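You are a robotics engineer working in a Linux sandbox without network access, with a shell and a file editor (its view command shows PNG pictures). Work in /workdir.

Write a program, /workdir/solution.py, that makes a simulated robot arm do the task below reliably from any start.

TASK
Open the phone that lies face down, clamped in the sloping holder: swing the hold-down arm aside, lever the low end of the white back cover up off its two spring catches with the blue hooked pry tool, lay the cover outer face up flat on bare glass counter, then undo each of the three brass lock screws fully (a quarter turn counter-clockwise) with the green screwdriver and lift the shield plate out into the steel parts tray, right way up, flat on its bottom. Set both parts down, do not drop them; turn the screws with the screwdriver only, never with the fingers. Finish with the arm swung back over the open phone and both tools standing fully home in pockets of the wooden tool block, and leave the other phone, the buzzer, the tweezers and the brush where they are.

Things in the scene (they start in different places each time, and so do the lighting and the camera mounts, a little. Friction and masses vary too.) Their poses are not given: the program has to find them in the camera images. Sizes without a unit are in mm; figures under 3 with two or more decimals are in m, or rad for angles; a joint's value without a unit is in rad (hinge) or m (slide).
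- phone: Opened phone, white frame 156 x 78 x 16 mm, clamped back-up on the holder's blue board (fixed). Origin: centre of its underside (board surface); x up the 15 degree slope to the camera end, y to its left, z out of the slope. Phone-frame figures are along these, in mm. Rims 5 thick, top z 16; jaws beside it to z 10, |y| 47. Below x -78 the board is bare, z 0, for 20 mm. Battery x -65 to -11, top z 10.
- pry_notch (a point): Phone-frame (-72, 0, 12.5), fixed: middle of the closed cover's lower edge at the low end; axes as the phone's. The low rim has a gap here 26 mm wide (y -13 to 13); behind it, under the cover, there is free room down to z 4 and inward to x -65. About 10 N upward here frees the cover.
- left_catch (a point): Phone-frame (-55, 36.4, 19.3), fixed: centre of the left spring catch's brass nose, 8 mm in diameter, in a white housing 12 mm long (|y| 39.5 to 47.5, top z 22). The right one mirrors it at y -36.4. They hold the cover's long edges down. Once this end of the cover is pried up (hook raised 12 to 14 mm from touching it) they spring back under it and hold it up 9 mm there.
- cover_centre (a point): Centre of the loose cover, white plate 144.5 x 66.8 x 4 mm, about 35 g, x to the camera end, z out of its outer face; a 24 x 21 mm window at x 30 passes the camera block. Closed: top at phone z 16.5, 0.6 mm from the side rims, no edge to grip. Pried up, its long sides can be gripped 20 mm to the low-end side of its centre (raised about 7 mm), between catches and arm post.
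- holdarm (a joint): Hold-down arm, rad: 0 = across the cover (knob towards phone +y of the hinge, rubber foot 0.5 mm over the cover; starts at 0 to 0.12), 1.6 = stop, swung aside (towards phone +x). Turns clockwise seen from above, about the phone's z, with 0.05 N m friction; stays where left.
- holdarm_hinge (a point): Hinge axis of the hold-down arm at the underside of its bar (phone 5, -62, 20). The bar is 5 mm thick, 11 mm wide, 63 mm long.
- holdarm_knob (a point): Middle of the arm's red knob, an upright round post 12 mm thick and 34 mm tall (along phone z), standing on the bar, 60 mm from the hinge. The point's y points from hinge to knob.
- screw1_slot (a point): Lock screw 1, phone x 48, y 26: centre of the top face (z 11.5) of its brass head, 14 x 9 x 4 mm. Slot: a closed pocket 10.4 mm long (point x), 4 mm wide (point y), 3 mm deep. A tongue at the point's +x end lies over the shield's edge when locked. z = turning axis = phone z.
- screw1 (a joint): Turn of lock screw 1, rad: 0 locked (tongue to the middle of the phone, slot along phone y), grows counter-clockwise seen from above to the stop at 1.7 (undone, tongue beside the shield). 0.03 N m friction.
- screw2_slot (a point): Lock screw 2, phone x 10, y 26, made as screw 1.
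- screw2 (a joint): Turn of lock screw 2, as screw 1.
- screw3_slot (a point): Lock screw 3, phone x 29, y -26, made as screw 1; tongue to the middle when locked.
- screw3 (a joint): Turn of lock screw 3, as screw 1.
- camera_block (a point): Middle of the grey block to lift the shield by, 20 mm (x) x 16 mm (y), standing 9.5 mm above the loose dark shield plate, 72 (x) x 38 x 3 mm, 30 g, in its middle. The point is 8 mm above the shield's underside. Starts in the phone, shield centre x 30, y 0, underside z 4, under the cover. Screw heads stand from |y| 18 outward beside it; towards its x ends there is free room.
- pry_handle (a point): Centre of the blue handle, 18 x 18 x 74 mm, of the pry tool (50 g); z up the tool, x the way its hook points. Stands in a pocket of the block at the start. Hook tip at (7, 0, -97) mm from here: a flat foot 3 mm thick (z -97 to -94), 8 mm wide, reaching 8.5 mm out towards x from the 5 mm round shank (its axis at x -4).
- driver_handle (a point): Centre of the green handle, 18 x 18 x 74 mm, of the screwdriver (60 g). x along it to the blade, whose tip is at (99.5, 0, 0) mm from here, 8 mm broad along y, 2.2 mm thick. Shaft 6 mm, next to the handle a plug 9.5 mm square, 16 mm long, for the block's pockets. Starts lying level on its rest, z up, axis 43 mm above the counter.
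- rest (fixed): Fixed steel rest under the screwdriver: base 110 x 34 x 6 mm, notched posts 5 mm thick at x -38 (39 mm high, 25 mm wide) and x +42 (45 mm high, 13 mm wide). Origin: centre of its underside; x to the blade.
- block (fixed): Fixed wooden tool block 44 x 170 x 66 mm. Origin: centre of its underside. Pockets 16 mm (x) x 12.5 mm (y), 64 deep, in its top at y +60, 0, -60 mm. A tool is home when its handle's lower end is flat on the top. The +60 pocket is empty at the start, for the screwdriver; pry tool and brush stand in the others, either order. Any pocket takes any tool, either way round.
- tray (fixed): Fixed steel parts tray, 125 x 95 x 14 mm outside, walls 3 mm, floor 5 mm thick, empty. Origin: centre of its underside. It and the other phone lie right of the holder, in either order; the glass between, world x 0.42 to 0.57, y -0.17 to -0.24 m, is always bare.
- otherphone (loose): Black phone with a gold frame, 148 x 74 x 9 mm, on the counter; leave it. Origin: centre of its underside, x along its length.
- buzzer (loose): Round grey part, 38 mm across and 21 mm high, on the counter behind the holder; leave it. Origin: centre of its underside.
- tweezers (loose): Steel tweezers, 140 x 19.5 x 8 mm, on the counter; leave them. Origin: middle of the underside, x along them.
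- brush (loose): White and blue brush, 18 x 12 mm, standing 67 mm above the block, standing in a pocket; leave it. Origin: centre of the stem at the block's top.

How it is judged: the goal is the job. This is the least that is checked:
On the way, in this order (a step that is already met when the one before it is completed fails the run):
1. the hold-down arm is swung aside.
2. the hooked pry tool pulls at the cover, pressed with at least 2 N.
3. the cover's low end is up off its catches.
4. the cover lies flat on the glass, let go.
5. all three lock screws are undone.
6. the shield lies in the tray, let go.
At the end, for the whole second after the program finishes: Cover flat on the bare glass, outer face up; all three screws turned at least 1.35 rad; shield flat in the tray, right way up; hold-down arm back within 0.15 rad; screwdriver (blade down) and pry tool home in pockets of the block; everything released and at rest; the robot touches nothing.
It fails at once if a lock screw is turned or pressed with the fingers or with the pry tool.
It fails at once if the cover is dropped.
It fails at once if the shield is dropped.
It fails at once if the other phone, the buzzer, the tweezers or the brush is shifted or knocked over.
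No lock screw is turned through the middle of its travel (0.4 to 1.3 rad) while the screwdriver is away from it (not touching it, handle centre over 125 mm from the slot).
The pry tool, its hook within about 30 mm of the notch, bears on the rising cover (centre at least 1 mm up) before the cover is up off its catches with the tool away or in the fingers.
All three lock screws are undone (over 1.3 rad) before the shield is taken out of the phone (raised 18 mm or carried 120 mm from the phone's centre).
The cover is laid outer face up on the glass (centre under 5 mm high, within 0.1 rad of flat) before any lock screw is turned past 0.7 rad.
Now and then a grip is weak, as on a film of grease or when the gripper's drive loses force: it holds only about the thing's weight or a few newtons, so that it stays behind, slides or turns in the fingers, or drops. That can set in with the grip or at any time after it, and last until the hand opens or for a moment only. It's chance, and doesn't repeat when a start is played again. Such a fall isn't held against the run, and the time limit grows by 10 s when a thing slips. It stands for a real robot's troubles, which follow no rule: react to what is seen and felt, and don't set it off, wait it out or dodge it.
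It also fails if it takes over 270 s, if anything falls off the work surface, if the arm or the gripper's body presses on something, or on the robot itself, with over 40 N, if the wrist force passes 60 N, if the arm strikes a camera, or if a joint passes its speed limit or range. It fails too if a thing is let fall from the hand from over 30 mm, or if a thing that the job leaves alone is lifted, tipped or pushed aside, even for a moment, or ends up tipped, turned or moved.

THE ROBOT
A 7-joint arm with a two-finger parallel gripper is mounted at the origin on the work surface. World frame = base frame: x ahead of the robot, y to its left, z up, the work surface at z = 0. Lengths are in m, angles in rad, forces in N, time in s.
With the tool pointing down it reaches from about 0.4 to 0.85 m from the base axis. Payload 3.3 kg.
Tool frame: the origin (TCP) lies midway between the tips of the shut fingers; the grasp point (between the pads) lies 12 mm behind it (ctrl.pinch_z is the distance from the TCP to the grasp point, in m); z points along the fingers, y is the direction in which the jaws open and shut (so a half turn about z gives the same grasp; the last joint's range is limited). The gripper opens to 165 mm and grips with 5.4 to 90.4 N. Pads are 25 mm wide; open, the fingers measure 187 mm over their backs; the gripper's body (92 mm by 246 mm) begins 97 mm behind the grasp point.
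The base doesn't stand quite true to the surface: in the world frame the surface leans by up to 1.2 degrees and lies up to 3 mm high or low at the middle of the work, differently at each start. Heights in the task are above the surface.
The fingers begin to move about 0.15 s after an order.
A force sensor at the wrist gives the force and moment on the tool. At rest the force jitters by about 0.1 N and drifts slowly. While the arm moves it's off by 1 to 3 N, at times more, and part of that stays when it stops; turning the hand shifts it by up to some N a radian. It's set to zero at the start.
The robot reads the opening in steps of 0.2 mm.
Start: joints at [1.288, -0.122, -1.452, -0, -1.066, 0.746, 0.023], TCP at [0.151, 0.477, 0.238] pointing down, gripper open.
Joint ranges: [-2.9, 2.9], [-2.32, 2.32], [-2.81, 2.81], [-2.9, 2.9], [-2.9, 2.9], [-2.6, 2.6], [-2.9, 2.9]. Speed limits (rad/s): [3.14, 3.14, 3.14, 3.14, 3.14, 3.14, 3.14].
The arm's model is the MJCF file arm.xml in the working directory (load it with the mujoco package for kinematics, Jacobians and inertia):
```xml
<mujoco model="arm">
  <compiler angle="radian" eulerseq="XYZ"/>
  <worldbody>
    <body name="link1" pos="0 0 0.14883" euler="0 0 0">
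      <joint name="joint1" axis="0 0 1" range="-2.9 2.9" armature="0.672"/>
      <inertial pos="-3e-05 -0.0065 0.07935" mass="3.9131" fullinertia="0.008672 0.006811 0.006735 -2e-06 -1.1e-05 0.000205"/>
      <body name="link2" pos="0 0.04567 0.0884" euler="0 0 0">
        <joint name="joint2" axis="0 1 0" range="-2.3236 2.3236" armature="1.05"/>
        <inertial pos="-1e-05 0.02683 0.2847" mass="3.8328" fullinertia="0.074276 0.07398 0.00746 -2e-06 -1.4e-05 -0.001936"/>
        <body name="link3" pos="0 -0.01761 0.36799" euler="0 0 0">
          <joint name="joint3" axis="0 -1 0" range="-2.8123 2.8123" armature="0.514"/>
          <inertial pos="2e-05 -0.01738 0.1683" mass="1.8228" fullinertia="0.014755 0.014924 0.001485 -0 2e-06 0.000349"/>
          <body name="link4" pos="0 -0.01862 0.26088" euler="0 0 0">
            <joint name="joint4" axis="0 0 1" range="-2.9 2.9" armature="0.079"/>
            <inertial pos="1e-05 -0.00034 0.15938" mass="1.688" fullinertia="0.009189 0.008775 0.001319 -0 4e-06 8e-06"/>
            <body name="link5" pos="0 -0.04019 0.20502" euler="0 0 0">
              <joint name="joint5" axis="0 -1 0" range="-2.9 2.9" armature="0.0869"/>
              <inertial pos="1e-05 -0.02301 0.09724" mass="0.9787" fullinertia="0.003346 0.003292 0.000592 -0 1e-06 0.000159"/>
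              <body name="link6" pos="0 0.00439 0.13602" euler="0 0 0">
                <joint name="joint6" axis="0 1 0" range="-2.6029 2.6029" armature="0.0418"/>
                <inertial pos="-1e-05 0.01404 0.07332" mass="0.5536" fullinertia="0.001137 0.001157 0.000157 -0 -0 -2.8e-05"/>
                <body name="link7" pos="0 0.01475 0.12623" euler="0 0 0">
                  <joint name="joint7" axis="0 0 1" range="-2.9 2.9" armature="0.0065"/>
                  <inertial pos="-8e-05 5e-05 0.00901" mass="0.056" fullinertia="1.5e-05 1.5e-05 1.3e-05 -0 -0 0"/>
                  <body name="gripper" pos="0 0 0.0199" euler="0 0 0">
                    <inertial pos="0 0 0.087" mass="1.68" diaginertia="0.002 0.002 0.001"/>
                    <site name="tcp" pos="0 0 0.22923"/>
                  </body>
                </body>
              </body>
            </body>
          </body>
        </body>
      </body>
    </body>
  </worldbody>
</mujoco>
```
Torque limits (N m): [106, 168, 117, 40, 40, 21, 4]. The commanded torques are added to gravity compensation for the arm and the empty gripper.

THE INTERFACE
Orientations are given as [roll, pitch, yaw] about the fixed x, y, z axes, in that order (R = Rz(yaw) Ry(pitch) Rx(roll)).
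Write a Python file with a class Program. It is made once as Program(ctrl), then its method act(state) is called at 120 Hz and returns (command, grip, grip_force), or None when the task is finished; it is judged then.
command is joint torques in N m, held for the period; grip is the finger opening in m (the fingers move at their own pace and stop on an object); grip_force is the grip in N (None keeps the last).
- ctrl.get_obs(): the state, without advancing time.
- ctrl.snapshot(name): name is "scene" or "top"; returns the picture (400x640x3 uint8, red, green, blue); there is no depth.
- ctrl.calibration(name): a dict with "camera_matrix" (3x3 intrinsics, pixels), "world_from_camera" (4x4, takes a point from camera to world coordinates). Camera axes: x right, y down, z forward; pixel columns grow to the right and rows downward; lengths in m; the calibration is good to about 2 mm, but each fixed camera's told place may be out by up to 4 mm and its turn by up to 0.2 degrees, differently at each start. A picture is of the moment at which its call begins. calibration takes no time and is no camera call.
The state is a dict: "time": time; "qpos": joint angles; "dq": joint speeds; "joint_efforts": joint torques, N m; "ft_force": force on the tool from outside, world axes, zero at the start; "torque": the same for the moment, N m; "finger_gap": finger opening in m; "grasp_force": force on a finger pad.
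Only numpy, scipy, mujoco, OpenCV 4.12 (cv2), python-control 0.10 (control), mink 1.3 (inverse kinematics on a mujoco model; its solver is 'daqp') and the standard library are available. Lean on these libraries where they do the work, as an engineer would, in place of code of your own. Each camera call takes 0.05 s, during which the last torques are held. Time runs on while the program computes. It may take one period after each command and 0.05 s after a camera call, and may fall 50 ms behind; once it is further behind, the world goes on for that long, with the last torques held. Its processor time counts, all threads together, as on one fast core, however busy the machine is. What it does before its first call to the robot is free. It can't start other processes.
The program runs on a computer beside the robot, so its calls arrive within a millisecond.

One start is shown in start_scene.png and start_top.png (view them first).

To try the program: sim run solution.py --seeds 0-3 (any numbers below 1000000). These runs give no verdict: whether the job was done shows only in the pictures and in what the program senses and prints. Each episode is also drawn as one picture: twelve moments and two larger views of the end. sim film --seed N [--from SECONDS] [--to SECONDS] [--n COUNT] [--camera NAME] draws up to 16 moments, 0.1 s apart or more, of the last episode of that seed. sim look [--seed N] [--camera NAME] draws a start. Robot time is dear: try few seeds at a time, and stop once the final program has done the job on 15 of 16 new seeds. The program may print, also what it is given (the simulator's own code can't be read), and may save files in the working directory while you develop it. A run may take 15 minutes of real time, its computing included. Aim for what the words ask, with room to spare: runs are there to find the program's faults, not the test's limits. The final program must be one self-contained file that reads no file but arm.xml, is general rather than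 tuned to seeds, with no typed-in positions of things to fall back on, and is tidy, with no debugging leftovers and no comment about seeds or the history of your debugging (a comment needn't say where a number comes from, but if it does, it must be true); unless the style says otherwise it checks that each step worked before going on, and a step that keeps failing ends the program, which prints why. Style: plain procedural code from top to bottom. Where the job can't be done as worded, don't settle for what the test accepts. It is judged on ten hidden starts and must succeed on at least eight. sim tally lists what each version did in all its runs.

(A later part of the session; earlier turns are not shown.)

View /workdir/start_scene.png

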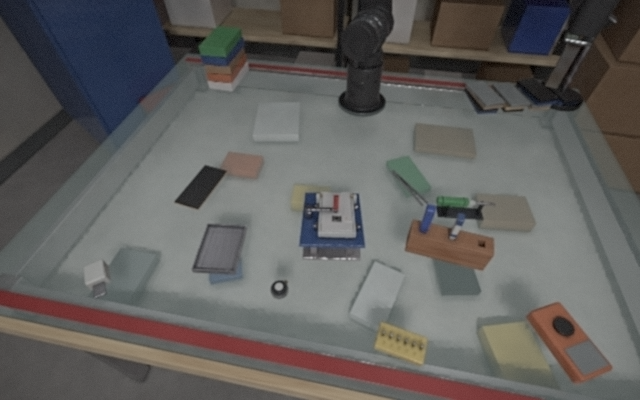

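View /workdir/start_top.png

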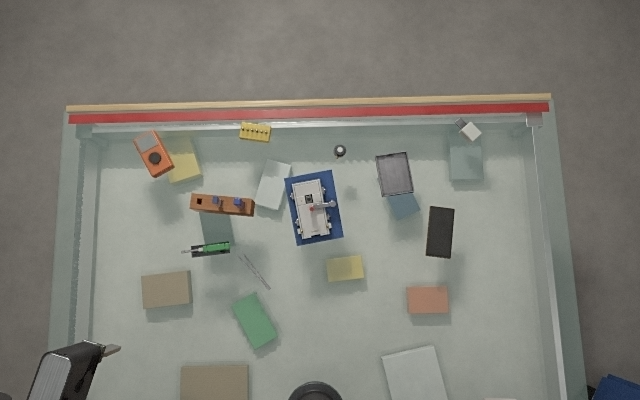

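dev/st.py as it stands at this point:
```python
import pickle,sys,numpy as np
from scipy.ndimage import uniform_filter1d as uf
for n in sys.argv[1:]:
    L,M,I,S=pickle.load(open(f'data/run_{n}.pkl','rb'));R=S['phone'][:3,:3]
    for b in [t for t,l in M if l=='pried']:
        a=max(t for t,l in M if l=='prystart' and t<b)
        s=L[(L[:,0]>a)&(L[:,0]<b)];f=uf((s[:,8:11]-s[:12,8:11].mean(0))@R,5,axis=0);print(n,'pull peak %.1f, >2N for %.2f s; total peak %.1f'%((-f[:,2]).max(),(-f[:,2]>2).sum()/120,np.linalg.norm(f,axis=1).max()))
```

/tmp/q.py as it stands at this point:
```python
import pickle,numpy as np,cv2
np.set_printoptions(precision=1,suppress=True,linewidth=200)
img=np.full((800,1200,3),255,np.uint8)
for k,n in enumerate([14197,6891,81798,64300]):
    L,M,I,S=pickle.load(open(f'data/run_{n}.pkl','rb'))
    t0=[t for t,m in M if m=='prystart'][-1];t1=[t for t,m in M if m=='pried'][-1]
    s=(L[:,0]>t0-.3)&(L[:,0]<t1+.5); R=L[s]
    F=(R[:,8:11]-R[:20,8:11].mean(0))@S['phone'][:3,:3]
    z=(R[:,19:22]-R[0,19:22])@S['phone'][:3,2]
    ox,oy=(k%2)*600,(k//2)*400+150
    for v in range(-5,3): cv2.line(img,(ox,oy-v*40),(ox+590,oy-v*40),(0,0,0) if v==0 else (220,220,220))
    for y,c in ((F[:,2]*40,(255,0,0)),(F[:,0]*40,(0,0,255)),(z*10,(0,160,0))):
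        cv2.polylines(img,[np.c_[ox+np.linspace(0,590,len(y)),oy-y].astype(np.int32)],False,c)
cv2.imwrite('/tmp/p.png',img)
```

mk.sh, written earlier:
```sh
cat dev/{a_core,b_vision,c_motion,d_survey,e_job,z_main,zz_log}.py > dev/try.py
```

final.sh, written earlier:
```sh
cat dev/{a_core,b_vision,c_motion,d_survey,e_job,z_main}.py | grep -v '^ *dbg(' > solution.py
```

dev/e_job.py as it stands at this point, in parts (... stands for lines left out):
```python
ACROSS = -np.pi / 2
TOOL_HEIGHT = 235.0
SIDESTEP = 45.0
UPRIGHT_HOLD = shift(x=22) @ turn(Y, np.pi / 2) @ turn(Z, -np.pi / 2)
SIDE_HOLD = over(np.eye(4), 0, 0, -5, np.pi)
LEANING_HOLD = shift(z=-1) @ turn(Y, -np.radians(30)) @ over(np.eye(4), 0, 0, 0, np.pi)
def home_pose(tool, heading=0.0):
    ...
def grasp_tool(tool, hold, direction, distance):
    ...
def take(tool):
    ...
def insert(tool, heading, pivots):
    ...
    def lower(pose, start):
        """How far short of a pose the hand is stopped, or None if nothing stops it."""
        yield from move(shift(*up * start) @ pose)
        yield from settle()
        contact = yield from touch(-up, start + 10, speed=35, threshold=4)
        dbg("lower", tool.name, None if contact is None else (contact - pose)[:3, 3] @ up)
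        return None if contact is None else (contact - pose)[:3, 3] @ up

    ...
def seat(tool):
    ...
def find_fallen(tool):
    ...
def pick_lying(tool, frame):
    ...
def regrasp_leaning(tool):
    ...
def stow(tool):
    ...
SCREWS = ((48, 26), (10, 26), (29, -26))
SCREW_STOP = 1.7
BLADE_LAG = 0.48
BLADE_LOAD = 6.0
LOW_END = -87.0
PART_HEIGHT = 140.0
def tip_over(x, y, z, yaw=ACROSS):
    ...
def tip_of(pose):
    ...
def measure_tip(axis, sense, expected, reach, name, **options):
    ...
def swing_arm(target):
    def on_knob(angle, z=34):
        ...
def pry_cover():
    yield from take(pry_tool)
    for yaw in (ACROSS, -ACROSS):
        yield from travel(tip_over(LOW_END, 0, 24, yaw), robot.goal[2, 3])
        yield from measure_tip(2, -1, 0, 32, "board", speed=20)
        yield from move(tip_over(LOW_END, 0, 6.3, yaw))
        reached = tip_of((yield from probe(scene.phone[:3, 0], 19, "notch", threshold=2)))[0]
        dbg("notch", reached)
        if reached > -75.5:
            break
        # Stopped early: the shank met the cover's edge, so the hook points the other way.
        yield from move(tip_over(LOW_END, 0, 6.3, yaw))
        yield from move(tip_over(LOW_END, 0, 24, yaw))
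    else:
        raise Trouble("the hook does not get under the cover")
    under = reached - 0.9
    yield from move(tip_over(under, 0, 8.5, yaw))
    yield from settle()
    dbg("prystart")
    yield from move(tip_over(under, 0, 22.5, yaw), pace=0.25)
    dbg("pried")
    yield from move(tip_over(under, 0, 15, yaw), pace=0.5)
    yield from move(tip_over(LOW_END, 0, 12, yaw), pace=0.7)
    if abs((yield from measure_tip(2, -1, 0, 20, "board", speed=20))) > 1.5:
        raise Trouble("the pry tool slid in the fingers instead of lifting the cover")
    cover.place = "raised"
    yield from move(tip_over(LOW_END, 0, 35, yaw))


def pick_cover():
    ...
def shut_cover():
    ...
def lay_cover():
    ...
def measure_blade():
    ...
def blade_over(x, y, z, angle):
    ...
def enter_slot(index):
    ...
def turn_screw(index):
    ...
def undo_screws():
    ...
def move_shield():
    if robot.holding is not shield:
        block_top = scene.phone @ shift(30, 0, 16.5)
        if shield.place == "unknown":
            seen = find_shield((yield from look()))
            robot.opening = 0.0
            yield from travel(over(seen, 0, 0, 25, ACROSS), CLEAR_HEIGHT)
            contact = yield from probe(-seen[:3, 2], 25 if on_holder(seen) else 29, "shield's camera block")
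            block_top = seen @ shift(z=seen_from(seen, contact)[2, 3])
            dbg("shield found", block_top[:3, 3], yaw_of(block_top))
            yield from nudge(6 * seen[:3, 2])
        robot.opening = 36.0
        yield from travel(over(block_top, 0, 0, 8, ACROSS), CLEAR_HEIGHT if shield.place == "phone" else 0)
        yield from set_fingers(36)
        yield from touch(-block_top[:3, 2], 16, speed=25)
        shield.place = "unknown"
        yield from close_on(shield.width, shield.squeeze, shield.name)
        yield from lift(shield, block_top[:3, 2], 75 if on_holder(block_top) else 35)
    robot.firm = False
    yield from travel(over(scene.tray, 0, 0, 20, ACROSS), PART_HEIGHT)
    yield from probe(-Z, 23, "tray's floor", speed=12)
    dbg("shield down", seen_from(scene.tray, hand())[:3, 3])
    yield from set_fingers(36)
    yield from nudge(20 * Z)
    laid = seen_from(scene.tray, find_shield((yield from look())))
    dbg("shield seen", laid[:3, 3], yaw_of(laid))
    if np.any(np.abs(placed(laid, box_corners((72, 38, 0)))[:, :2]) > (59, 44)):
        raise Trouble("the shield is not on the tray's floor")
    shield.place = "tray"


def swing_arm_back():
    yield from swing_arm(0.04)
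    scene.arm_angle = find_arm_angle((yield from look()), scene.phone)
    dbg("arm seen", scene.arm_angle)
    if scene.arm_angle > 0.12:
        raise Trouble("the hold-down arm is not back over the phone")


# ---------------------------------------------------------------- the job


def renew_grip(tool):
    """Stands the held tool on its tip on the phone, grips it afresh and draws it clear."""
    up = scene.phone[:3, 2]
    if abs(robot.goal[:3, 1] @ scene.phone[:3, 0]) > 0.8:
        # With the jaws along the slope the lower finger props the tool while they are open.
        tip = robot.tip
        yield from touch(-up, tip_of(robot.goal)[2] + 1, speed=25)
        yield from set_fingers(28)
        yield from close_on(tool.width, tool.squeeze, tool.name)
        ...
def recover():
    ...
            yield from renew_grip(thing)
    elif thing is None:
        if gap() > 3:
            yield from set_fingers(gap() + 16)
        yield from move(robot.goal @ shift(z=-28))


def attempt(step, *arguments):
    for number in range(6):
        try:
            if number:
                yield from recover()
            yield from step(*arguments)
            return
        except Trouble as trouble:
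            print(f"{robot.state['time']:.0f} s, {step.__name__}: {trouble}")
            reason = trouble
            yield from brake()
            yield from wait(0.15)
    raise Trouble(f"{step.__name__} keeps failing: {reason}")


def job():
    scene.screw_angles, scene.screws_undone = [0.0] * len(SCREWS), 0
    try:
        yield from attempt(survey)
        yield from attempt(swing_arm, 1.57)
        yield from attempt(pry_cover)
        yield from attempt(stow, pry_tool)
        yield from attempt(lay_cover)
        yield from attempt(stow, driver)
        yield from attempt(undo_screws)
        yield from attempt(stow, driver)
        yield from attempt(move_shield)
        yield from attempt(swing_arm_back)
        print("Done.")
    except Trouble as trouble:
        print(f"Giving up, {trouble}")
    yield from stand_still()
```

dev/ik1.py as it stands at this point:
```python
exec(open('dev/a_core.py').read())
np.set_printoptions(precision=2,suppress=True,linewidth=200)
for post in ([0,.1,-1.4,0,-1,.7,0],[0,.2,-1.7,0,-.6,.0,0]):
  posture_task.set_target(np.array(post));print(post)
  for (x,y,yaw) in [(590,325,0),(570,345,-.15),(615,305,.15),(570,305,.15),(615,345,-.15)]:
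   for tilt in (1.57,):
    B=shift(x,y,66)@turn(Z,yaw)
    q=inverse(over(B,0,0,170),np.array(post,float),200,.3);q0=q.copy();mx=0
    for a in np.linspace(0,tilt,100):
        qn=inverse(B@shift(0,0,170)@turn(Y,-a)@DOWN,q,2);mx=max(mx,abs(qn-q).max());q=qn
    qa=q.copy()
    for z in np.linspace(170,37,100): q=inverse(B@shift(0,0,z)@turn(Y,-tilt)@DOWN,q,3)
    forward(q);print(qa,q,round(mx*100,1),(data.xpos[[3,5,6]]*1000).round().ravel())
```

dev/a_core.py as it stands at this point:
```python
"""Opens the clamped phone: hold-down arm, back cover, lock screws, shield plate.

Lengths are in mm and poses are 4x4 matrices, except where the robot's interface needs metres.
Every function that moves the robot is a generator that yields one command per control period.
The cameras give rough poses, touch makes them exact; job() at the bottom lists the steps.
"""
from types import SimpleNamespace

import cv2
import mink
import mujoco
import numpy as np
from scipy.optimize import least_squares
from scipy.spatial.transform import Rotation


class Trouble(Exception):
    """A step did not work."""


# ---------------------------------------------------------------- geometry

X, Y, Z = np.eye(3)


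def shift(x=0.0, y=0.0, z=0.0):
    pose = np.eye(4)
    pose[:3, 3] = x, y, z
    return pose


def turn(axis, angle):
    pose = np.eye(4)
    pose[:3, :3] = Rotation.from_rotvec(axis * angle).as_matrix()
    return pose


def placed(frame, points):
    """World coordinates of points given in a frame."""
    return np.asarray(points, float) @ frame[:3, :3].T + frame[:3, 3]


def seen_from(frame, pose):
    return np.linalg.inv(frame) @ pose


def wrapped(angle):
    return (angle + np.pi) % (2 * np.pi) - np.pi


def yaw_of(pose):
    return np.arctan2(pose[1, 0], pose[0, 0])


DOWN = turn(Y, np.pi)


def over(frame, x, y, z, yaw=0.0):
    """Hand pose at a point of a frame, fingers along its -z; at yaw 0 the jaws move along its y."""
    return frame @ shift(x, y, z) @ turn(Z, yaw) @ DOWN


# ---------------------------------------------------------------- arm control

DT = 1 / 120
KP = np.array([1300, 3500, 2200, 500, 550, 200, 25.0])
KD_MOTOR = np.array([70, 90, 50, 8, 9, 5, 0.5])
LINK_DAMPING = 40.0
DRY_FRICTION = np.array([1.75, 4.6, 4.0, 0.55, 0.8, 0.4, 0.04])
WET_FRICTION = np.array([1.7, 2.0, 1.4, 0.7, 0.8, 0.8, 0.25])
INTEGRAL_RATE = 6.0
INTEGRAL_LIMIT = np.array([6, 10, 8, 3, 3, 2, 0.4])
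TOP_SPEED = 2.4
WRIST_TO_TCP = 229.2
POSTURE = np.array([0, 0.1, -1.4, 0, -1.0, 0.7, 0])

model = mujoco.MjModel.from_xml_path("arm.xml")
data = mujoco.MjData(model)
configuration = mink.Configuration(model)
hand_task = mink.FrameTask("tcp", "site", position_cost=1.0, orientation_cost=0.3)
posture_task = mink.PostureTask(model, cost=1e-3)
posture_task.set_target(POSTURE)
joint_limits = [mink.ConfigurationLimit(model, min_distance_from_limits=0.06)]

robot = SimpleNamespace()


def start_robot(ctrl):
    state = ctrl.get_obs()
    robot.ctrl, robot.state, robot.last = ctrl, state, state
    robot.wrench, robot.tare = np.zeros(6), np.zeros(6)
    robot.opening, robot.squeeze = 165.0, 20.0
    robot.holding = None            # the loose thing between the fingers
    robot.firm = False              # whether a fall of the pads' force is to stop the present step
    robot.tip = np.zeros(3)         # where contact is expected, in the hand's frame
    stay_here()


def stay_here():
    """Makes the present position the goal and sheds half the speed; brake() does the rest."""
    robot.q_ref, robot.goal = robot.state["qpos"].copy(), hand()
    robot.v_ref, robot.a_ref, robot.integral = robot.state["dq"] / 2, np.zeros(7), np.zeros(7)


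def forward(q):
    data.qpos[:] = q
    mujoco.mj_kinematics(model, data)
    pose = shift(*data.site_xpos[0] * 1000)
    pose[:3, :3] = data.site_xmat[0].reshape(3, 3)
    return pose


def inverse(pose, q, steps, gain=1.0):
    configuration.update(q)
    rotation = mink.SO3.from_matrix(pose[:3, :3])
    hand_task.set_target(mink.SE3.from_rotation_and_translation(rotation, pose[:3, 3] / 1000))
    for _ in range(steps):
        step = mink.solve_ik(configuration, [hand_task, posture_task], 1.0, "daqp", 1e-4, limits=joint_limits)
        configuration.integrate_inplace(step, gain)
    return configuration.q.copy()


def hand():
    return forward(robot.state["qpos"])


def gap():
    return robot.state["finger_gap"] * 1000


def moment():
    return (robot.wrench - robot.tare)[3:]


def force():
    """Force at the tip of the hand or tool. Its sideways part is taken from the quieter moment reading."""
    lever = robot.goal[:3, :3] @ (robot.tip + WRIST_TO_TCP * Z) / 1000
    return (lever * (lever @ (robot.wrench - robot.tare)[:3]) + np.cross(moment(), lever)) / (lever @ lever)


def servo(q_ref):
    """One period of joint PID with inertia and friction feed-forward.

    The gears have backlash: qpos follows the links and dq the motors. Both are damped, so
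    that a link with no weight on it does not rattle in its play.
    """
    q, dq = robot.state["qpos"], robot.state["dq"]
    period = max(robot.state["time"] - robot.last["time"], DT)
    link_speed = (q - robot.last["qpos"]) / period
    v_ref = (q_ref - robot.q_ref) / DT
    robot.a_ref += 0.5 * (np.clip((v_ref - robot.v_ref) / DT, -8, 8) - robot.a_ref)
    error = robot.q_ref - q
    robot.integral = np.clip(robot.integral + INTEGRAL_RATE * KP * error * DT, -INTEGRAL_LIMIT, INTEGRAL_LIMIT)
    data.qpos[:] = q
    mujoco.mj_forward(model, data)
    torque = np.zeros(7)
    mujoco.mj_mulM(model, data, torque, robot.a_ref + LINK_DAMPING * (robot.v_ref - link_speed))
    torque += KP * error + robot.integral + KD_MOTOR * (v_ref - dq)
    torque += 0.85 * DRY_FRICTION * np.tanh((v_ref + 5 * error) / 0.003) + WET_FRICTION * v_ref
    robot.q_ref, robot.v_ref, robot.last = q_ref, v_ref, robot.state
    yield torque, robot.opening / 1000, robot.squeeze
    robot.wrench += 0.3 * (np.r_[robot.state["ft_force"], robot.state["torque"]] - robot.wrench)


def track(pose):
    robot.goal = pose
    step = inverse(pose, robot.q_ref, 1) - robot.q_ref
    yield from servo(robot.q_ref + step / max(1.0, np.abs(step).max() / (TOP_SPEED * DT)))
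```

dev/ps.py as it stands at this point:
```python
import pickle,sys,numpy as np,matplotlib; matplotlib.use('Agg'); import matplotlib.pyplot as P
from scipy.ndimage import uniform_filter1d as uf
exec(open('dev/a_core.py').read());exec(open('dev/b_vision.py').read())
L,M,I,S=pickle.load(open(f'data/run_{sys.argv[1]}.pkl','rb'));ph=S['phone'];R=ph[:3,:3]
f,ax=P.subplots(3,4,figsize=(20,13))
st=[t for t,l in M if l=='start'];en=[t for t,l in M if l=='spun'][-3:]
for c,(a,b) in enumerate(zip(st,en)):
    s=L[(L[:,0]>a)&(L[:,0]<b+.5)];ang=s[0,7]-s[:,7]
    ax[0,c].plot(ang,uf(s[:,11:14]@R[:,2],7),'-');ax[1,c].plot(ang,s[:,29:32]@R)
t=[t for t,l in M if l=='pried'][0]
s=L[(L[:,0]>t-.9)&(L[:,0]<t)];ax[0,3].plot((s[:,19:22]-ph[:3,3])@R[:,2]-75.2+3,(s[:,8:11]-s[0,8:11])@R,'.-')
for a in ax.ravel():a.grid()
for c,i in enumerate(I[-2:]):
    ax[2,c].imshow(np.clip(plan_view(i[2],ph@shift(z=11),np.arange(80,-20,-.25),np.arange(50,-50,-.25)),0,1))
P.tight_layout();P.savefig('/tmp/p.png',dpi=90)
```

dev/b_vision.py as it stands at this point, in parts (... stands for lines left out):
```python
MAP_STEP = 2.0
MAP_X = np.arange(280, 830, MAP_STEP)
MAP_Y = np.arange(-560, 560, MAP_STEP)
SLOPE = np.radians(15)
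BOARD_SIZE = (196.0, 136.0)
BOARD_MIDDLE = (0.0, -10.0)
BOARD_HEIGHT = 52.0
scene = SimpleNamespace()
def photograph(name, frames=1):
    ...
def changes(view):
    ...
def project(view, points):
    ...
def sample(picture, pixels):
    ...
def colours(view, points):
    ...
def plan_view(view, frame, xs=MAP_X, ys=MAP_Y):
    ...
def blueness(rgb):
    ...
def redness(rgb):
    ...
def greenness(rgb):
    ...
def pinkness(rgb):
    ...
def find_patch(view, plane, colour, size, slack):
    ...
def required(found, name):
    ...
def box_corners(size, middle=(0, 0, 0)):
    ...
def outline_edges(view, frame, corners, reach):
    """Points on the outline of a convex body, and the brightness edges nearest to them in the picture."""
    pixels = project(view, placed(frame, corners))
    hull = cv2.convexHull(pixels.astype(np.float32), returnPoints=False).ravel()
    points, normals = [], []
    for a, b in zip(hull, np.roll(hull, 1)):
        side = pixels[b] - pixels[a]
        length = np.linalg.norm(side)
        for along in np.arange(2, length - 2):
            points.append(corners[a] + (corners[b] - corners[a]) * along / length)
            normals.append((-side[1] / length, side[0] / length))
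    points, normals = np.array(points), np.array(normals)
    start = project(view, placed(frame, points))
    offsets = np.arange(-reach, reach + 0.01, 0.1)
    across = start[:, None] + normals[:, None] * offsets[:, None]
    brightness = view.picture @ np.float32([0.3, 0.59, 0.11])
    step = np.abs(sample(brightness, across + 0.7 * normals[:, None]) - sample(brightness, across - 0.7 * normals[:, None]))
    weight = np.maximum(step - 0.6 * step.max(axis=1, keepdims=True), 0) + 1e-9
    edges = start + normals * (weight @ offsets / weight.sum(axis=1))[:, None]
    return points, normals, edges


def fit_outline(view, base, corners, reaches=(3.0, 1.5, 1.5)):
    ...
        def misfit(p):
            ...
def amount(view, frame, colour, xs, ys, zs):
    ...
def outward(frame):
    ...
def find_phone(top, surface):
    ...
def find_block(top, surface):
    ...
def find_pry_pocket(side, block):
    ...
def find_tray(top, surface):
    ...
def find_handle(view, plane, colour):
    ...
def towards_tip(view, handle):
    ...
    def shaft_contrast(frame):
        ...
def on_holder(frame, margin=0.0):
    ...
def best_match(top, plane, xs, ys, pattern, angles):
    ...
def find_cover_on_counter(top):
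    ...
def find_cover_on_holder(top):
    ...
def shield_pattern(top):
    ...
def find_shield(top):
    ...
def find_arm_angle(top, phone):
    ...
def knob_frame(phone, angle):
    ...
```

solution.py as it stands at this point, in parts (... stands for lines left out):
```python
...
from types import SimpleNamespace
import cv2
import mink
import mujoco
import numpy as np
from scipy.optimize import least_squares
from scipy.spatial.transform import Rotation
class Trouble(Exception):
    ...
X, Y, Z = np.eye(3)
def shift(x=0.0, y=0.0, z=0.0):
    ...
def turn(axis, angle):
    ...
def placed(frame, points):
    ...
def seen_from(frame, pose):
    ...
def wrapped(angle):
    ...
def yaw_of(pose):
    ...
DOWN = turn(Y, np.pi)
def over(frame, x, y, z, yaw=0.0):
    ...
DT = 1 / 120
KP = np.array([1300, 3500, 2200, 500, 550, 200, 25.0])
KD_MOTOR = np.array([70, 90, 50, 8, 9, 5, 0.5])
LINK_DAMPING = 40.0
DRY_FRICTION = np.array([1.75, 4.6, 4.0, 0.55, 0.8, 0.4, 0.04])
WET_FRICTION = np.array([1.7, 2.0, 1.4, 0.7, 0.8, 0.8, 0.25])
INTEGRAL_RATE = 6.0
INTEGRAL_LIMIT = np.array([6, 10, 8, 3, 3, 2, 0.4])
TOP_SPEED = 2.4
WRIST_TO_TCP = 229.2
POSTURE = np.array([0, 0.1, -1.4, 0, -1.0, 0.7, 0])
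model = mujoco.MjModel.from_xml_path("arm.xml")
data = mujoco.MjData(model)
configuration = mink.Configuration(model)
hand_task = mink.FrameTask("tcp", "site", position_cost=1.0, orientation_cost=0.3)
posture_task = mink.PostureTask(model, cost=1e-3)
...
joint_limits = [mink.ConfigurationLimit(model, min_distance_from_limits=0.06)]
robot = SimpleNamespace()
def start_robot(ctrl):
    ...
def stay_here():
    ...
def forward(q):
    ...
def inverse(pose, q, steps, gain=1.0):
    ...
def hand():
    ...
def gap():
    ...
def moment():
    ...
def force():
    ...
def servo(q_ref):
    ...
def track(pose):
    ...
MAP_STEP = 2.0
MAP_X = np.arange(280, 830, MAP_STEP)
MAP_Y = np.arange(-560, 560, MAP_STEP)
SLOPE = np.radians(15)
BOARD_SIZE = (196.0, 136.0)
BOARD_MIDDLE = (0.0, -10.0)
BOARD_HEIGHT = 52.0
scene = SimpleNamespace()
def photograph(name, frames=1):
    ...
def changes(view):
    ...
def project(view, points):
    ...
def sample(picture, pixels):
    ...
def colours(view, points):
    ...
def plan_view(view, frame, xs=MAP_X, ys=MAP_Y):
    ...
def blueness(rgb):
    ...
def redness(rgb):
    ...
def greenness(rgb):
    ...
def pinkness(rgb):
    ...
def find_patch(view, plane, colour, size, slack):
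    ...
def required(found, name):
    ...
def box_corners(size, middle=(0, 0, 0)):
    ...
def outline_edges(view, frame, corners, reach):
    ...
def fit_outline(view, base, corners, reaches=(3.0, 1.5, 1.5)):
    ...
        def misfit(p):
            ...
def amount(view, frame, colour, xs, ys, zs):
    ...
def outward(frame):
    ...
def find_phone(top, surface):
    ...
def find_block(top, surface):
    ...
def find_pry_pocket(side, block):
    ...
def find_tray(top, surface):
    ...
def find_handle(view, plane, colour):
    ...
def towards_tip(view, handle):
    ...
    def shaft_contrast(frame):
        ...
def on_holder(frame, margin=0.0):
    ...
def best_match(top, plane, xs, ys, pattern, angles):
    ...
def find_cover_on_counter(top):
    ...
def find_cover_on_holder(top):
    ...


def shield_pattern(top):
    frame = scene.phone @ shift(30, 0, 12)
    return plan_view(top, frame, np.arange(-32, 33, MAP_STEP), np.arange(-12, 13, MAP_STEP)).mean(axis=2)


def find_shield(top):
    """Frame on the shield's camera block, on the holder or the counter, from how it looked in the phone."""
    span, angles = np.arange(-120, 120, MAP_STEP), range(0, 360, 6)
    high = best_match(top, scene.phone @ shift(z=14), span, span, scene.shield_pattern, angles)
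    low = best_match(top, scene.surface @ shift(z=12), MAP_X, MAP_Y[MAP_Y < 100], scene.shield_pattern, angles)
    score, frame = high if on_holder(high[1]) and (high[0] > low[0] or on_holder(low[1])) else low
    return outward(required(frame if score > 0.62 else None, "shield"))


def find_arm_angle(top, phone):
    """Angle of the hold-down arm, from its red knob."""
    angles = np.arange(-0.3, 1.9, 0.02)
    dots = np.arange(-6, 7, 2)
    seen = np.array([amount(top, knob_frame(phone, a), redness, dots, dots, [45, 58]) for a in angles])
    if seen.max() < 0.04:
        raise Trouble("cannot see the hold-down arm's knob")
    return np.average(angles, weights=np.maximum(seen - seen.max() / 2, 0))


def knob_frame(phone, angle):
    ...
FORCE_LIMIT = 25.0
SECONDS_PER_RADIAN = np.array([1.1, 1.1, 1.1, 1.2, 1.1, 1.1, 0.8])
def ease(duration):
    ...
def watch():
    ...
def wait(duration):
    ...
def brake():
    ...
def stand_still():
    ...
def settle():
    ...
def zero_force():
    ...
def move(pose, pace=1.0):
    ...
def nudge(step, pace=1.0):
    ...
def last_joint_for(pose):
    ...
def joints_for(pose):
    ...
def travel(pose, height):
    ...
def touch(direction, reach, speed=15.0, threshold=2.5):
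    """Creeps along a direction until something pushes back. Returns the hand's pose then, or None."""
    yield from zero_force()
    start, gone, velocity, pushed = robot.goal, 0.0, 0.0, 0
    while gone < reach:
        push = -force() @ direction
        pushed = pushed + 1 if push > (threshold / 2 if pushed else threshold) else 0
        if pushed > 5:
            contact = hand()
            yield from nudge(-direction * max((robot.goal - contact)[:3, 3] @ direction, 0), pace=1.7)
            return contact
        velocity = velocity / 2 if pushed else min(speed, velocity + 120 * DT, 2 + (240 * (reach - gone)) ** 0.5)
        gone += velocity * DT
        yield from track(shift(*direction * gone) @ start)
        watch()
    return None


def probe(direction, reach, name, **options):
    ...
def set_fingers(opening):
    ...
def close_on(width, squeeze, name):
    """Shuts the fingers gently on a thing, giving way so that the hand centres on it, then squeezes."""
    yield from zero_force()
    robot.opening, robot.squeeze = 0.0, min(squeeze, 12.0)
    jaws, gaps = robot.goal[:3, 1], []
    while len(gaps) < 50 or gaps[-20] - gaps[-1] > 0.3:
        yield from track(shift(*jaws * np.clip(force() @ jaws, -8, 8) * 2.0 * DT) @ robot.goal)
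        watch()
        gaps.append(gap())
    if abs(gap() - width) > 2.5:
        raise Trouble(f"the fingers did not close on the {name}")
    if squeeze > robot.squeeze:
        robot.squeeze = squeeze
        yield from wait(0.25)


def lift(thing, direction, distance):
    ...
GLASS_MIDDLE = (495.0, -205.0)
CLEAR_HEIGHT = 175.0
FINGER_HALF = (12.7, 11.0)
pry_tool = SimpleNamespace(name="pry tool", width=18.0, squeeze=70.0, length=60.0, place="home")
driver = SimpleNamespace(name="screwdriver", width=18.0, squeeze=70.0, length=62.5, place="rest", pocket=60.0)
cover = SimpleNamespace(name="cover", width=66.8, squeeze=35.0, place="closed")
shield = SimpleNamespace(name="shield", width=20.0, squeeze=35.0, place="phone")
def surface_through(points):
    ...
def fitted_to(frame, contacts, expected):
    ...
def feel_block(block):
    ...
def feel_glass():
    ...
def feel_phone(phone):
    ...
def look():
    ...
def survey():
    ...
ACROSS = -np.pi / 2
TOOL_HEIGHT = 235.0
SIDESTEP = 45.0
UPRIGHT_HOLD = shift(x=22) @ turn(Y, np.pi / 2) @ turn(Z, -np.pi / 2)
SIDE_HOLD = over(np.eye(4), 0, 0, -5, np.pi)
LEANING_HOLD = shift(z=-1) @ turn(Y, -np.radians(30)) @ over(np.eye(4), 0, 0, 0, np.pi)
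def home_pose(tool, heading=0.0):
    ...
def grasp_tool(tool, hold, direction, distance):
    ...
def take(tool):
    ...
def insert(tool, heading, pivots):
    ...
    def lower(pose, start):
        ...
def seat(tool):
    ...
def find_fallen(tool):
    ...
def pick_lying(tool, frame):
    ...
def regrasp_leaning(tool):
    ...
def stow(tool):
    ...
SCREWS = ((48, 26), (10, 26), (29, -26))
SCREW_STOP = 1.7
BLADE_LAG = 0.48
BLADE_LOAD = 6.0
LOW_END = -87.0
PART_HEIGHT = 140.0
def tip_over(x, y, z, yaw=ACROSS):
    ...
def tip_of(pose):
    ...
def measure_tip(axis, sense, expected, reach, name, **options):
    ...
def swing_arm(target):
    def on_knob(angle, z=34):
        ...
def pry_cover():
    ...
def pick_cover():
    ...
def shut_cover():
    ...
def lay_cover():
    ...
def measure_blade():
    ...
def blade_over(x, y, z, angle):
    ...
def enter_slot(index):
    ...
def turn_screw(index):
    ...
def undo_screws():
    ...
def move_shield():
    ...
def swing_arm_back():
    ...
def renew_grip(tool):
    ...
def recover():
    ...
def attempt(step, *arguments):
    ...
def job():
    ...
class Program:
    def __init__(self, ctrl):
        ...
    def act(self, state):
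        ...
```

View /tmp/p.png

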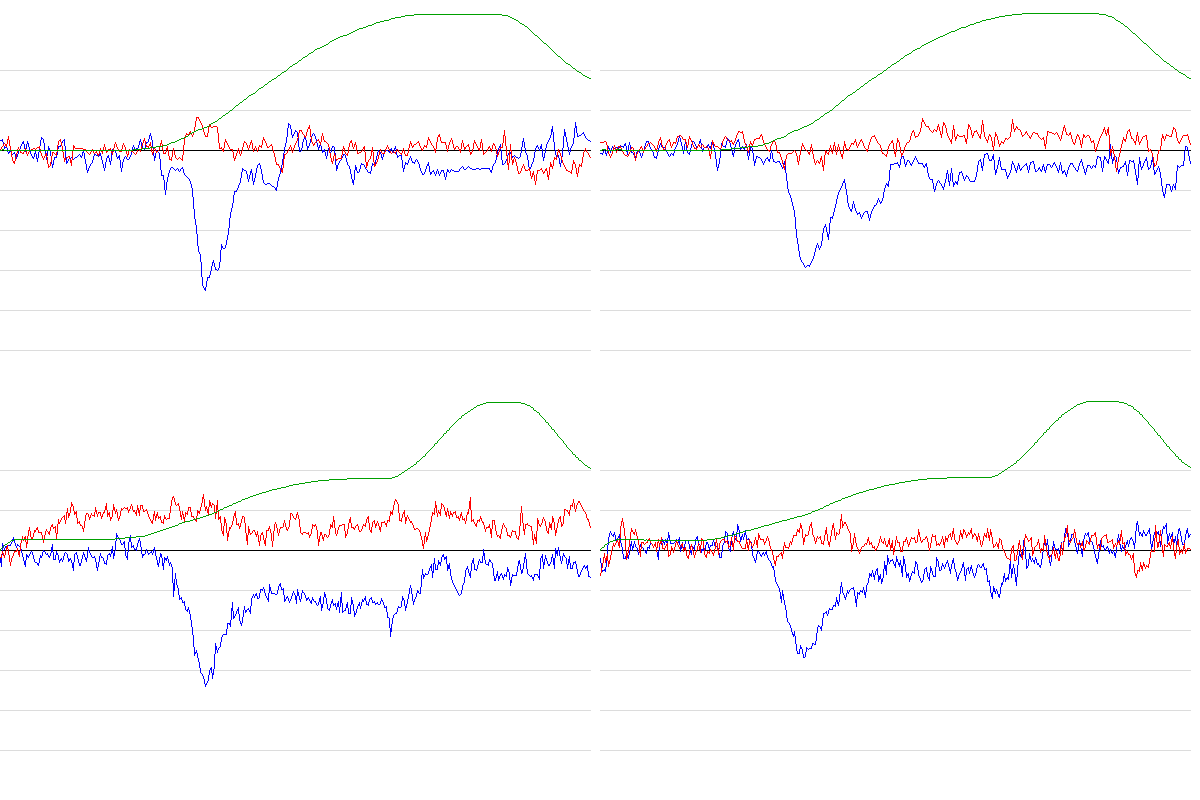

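```bash
cd /workdir && python - <<'E'
p='dev/e_job.py'; s=open(p).read()
s=s.replace('''    yield from settle()
    dbg("prystart")
    yield from move(tip_over(under, 0, 22.5, yaw), pace=0.25)
    dbg("pried")
''','''    yield from zero_force()
    dbg("prystart")
    pull = 0.0
    # Slowly while the catches resist, then on until they are back under the cover.
    for height in np.r_[np.arange(8.5, 12.5, 3 * DT), 12.5 + 10 * ease(1.2)]:
        yield from track(tip_over(under, 0, height, yaw))
        watch()
        pull = max(pull, -force() @ scene.phone[:3, 2])
    say(f"the hook pulled at the cover with {pull:.1f} N")
    dbg("pried")
''')
s=s.replace('''        shield.place = "unknown"
        yield from close_on(shield.width, shield.squeeze, shield.name)
''','''        place, shield.place = shield.place, "unknown"
        yield from close_on(shield.width, shield.squeeze, shield.name)
        shield.place = place
''')
s=s.replace('''print(f"{robot.state['time']:.0f} s, {step.__name__}: {trouble}")''','''say(f"{step.__name__}: {trouble}")''')
s=s.replace('print("Done.")','say("done")').replace('print(f"Giving up, {trouble}")','say(f"giving up, {trouble}")')
s=s.replace('''# ---------------------------------------------------------------- the job


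def renew''','''# ---------------------------------------------------------------- the job

TRIES = 6


def renew''').replace("for number in range(6):","for number in range(TRIES):")
s=s.replace('''def attempt(step, *arguments):
''','''def attempt(step, *arguments):
    """Runs a step until it works. Each step picks up from the places in which the things were left."""
''')
open(p,'w').write(s)
p='dev/a_core.py'; s=open(p).read()
s=s.replace('''def stay_here():''','''def say(text):
    print(f"{robot.state['time']:.0f} s: {text}")


def stay_here():''')
open(p,'w').write(s)
p='dev/b_vision.py'; s=open(p).read()
s=s.replace('''    step = np.abs(sample(brightness, across + 0.7 * normals[:, None]) - sample(brightness, across - 0.7 * normals[:, None]))
''','''    span = 0.7 * normals[:, None]
    step = np.abs(sample(brightness, across + span) - sample(brightness, across - span))
''')
open(p,'w').write(s)
E
bash dev/final.sh; bash dev/mk.sh; sim run dev/try.py --seeds 100-101;  python dev/st.py $(ls -t data/run_* | head -2 | tr -dc '0-9\n')
```

```text
seed 100: ran (157.11 s, 0.21 s of it while the program computed)
  peaks (forces smoothed over 0.04 s; joint_speed as a share of its limit): {'wrist_N': 7.13, 'joint_speed': 0.72}
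  printed:
    26.6 survey [ -1.05  -0.13  99.99 558.22] [ 2.09  5.93 -0.03] [-0.43 -0.78 -0.06] 51.834 0.063 -60.0
    30.5 grip knob 11.532 8.0 [-1.    0.08  2.66]
    37.8 grip pry tool 17.856 11.999 [ 0.04 -0.09  0.84]
    42.9 tip 2 0.236
    44.8 notch -71.697
    45.2 prystart
    48 s: the hook pulled at the cover with 3.3 N
    47.7 pried
    50.0 tip 2 0.013
    56.0 lower pry tool 0.102
    61.9 grip cover 66.588 12.0 [-0.05  0.08  0.04]
    66.6 cover down [-21.98   0.01   0.18]
    70.7 cover seen [-1.  0. -0.] 0.0
    74.4 grip screwdriver 17.856 12.81 [-2.08 -0.04  6.24]
    83.5 lower screwdriver 0.305
    89.4 grip screwdriver 17.856 12.0 [ 0.05 -0.04 -0.34]
    94.7 tip 2 -0.142
    96.4 tip 0 0.244
    99.2 tip 1 0.189
    101.5 slot [48.05 25.9   8.49]
    101.5 start
    104.9 spun 2.313 [ 0.45  0.04 -0.09] 0.02 [-0.2   0.17  6.06]
    109.5 slot [10.03 25.92  8.51]
    109.5 start
    113.0 spun 2.307 [ 0.57 -0.06  0.05] 0.021 [0.08 0.14 6.45]
    117.8 slot [ 29.05 -26.03   8.52]
    117.8 start
    121.2 spun 2.29 [ 0.3  -0.15 -0.05] 0.02 [ 0.29 -0.06  6.83]
    130.2 lower screwdriver -0.085
    135.7 grip shield 19.902 12.001 [-0.7  -0.17  2.04]
    141.1 shield down [0.2  0.   2.51]
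    145.5 shield score 0.541 0.83
    145.5 shield seen [0.55 1.45 7.  ] 0.0
    148.9 grip knob 11.532 8.0 [-0.1   0.06  0.56]
    155.5 arm seen 0.044
    156 s: done
    log data/run_93141.pkl
seed 101: ran (172.98 s, 0.2 s of it while the program computed)
  peaks (forces smoothed over 0.04 s; joint_speed as a share of its limit): {'wrist_N': 9.48, 'joint_speed': 0.69}
  printed:
    27.2 survey [    1.94    -0.79    99.98 -1284.77] [-0.75 -0.33 -0.03] [ 0.28 -0.39 -0.36] 51.73 0.003 0.0
    31.2 grip knob 11.532 8.0 [-0.26  0.21  0.84]
    38.3 grip pry tool 17.856 12.0 [-0.08  0.08  1.03]
    43.4 tip 2 0.186
    45.2 notch -71.746
    45.6 prystart
    48 s: the hook pulled at the cover with 2.5 N
    48.2 pried
    50.4 tip 2 -0.0
    56.6 lower pry tool -0.032
    62.2 grip cover 66.402 12.0 [0.06 0.21 0.06]
    63 s: lay_cover: the grip on the cover is weak
    67.3 grip cover 66.402 11.999 [-0.19  0.16 -0.02]
    68 s: lay_cover: the grip on the cover is weak
    72.4 grip cover 66.402 11.999 [-0.18  0.13  0.11]
    77.4 cover down [-22.38   0.07   0.15]
    81.6 cover seen [-2. -1. -0.] -0.0
    85.3 grip screwdriver 17.856 13.362 [-1.42 -0.61  4.85]
    86 s: stow: the grip on the screwdriver is weak
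    90.6 grip screwdriver 17.856 13.474 [-1.42 -0.54  5.62]
    99.9 lower screwdriver 0.784
    106.1 grip screwdriver 17.856 12.0 [-0.01 -0.02 -0.43]
    111.3 tip 2 -0.109
    112.9 tip 0 0.228
    115.8 tip 1 -0.272
    118.1 slot [48.01 26.    8.56]
    118.1 start
    121.6 spun 2.365 [ 0.42 -0.23 -0.11] 0.021 [-0.15  0.09  6.59]
    126.3 slot [10.05 25.97  8.56]
    126.3 start
    129.7 spun 2.284 [ 0.36 -0.15 -0.12] 0.022 [0.06 0.11 6.01]
    134.2 slot [ 29.04 -25.95   8.56]
    134.2 start
    137.7 spun 2.284 [ 0.37 -0.26 -0.11] 0.02 [0.08 0.08 6.44]
    146.9 lower screwdriver -0.113
    152.4 grip shield 19.902 12.0 [-0.5   0.09  1.68]
    157.6 shield down [-0.28  0.08  2.32]
    161.8 shield score 0.601 0.724
    161.8 shield seen [0.7  0.32 7.  ] 0.052
    165.1 grip knob 11.532 8.0 [-0.49  0.16  0.48]
    171.4 arm seen 0.022
    171 s: done
    log data/run_37355.pkl
seed 100 drawn, picture: /workdir/pics/film_32_100.png
seed 101 drawn, picture: /workdir/pics/film_32_101.png
2 run
37355 pull peak 2.5, >2N for 0.12 s; total peak 2.5
93141 pull peak 3.2, >2N for 0.31 s; total peak 3.2
```

View /workdir/pics/film_32_101.png

```bash
cd /workdir && python - <<'E'
import re,ast
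s=open('solution.py').read(); t=ast.parse(s)
names=[n.name for n in t.body if isinstance(n,(ast.FunctionDef,ast.ClassDef))]+[x.id for n in t.body if isinstance(n,ast.Assign) for x in ast.walk(n.targets[0]) if isinstance(x,ast.Name)]
print([n for n in names if len(re.findall(r'\b'+n+r'\b',s))<2]); print(len(s.splitlines()))
E
python -m pyflakes solution.py
```

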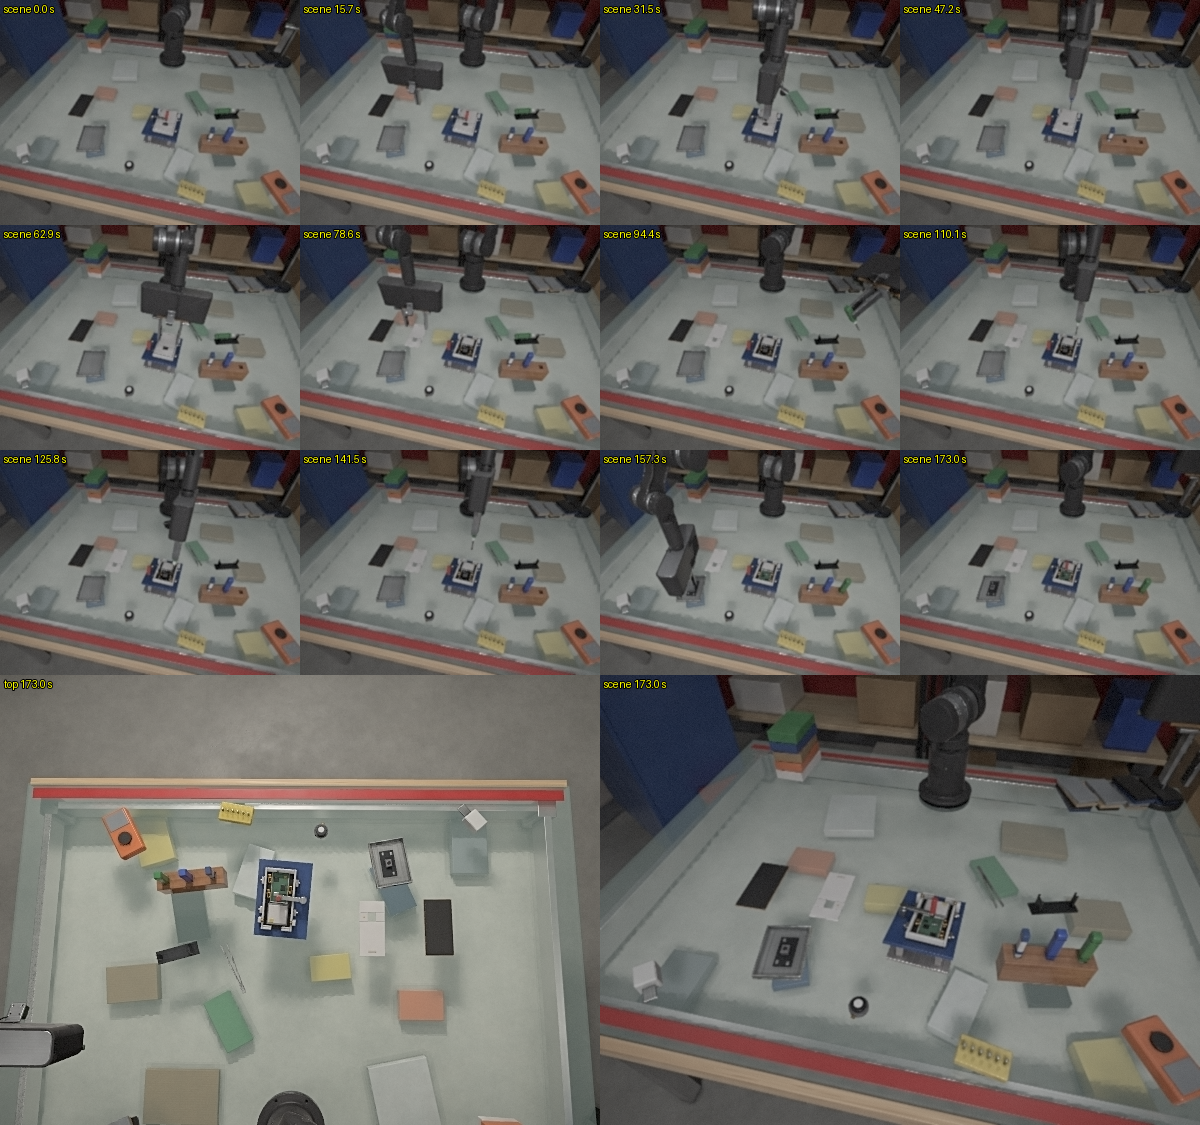

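```text
['Program']
1262
```

```bash
cd /workdir && cat > /tmp/q.py <<'E'
import pickle,glob,numpy as np,sys
sys.path.insert(0,'.')
from solution import *
import solution as so
for f in sorted(glob.glob('data/run_*.pkl')):
    L,M,I,S=pickle.load(open(f,'rb'))
    if 'shield_pattern' not in S: continue
    vars(scene).update(S)
    for it in I:
        if it[0]!='top' : continue
        top=it[2]; span, angles = np.arange(-120, 120, MAP_STEP), range(0, 360, 6)
        high = best_match(top, scene.phone @ shift(z=14), span, span, scene.shield_pattern, angles)
        low = best_match(top, scene.surface @ shift(z=12), MAP_X, MAP_Y[MAP_Y < 100], scene.shield_pattern, angles)
        tr = best_match(top, scene.tray @ shift(z=7), np.arange(-62,62,2.),np.arange(-48,48,2.), scene.shield_pattern, angles)
        print(f[9:-4],round(it[1]),'high %.2f low %.2f tray %.2f'%(high[0],low[0],tr[0]),seen_from(scene.tray,tr[1])[:2,3].round())
E
python /tmp/q.py
```

```text
14197 0 high 0.60 low 0.63 tray 0.42 [-40.  -2.]
14197 70 high 1.00 low 0.86 tray 0.41 [-5. -2.]
14197 152 high 0.97 low 0.84 tray 0.47 [-4.  1.]
14197 189 high 0.96 low 0.84 tray 0.45 [-5. -4.]
14197 201 high 0.91 low 0.81 tray 0.41 [-39.  -1.]
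14197 212 high 0.87 low 0.80 tray 0.49 [-5. -7.]
14197 228 high 0.63 low 0.74 tray 0.73 [0. 0.]
14197 237 high 0.61 low 0.74 tray 0.73 [0. 0.]
37355 0 high 0.56 low 0.57 tray 0.45 [20. 24.]
37355 82 high 1.00 low 0.87 tray 0.45 [16. 22.]
37355 162 high 0.60 low 0.72 tray 0.76 [0. 2.]
37355 171 high 0.58 low 0.72 tray 0.76 [0. 2.]
65200 0 high 0.53 low 0.57 tray 0.42 [34. 11.]
65200 67 high 1.00 low 0.89 tray 0.42 [34. 11.]
65200 80 high 1.00 low 0.89 tray 0.42 [34. 11.]
65200 159 high 0.54 low 0.82 tray 0.41 [34. 11.]
65200 175 high 0.54 low 0.78 tray 0.80 [0. 0.]
65200 185 high 0.53 low 0.77 tray 0.80 [0. 0.]
6891 0 high 0.59 low 0.58 tray 0.38 [-23.  -7.]
6891 103 high 1.00 low 0.92 tray 0.40 [-20.  -7.]
6891 116 high 1.00 low 0.93 tray 0.42 [-23.  -7.]
6891 128 high 0.99 low 0.93 tray 0.40 [-21.  -8.]
93141 0 high 0.54 low 0.54 tray 0.35 [-42.   6.]
93141 71 high 1.00 low 0.89 tray 0.34 [-40.   8.]
93141 145 high 0.54 low 0.83 tray 0.80 [0. 2.]
93141 156 high 0.55 low 0.83 tray 0.81 [0. 2.]
```

```bash
cd /workdir && python - <<'E'
p='dev/b_vision.py'; s=open(p).read()
old=s[s.index('def find_shield('):s.index('def find_arm_angle(')]
new='''def find_shield(top):
    """Frame on the shield's camera block, from how it looked in the phone; the tray is searched first."""
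    span, angles = np.arange(-120, 120, MAP_STEP), range(0, 360, 6)
    score, frame = best_match(top, scene.tray @ shift(z=7), span[25:-25], span[30:-30], scene.shield_pattern, angles)
    dbg("tray score", score)
    if score > 0.6:
        return outward(frame)
    score, frame = best_match(top, scene.phone @ shift(z=14), span, span, scene.shield_pattern, angles)
    if score > 0.7 and on_holder(frame):
        return outward(frame)
    score, frame = best_match(top, scene.surface @ shift(z=12), MAP_X, MAP_Y[MAP_Y < 100], scene.shield_pattern, angles)
    return outward(required(frame if score > 0.64 else None, "shield"))


'''
s=s.replace(old,new); open(p,'w').write(s)
E
bash dev/final.sh; bash dev/mk.sh; awk 'length>120' solution.py
cat > /tmp/q.py <<'E'
import pickle,glob,numpy as np,sys
sys.path.insert(0,'.')
from solution import *
for f in sorted(glob.glob('data/run_*.pkl')):
    L,M,I,S=pickle.load(open(f,'rb'))
    if 'shield_pattern' not in S: continue
    vars(scene).update(S)
    for it in I:
        if it[0]!='top' : continue
        try: r=find_shield(it[2]); print(f[9:-4],round(it[1]),seen_from(scene.tray,r)[:2,3].round(),seen_from(scene.phone,r)[:2,3].round())
        except Trouble as e: print(f[9:-4],round(it[1]),e)
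E
python /tmp/q.py; sim run solution.py --seeds 200-203
```

```text
14197 0 cannot see the shield
14197 70 [ 49. 421.] [30.  0.]
14197 152 [ 49. 421.] [30.  0.]
14197 189 [ 49. 421.] [30.  0.]
14197 201 [ 22. 417.] [2. 0.]
14197 212 [ 16. 416.] [-4.  0.]
14197 228 [0. 0.] [ -86. -411.]
14197 237 [0. 0.] [ -86. -411.]
37355 0 cannot see the shield
37355 82 [-35. 294.] [30.  0.]
37355 162 [0. 2.] [ 114. -275.]
37355 171 [0. 2.] [ 114. -275.]
65200 0 cannot see the shield
65200 67 [154. 374.] [30. -0.]
65200 80 [154. 374.] [30. -0.]
65200 159 [31. 78.] [ -51. -314.]
65200 175 [0. 0.] [ -67. -396.]
65200 185 [0. 0.] [ -67. -396.]
6891 0 cannot see the shield
6891 103 [105. 385.] [30.  0.]
6891 116 [105. 385.] [30.  0.]
6891 128 [105. 385.] [30.  0.]
93141 0 cannot see the shield
93141 71 [ 97. 390.] [30.  0.]
93141 145 [0. 2.] [-184. -344.]
93141 156 [0. 2.] [-184. -344.]
seed 200: ran (157.39 s, 0.12 s of it while the program computed)
  peaks (forces smoothed over 0.04 s; joint_speed as a share of its limit): {'wrist_N': 6.82, 'joint_speed': 0.71}
  printed:
    48 s: the hook pulled at the cover with 2.9 N
    156 s: done
seed 201: ran (157.92 s, 0.14 s of it while the program computed)
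  peaks (forces smoothed over 0.04 s; joint_speed as a share of its limit): {'wrist_N': 6.97, 'joint_speed': 0.7}
  printed:
    48 s: the hook pulled at the cover with 2.9 N
    156 s: done
seed 202: ran (156.57 s, 0.15 s of it while the program computed)
  peaks (forces smoothed over 0.04 s; joint_speed as a share of its limit): {'wrist_N': 7.71, 'joint_speed': 0.69}
  printed:
    48 s: the hook pulled at the cover with 3.0 N
    155 s: done
seed 203: ran (157.48 s, 0.14 s of it while the program computed)
  peaks (forces smoothed over 0.04 s; joint_speed as a share of its limit): {'wrist_N': 7.54, 'joint_speed': 0.7}
  printed:
    48 s: the hook pulled at the cover with 3.2 N
    156 s: done
seed 200 drawn, picture: /workdir/pics/film_36_200.png
seed 201 drawn, picture: /workdir/pics/film_36_201.png
seed 202 drawn, picture: /workdir/pics/film_36_202.png
seed 203 drawn, picture: /workdir/pics/film_36_203.png
4 run
```

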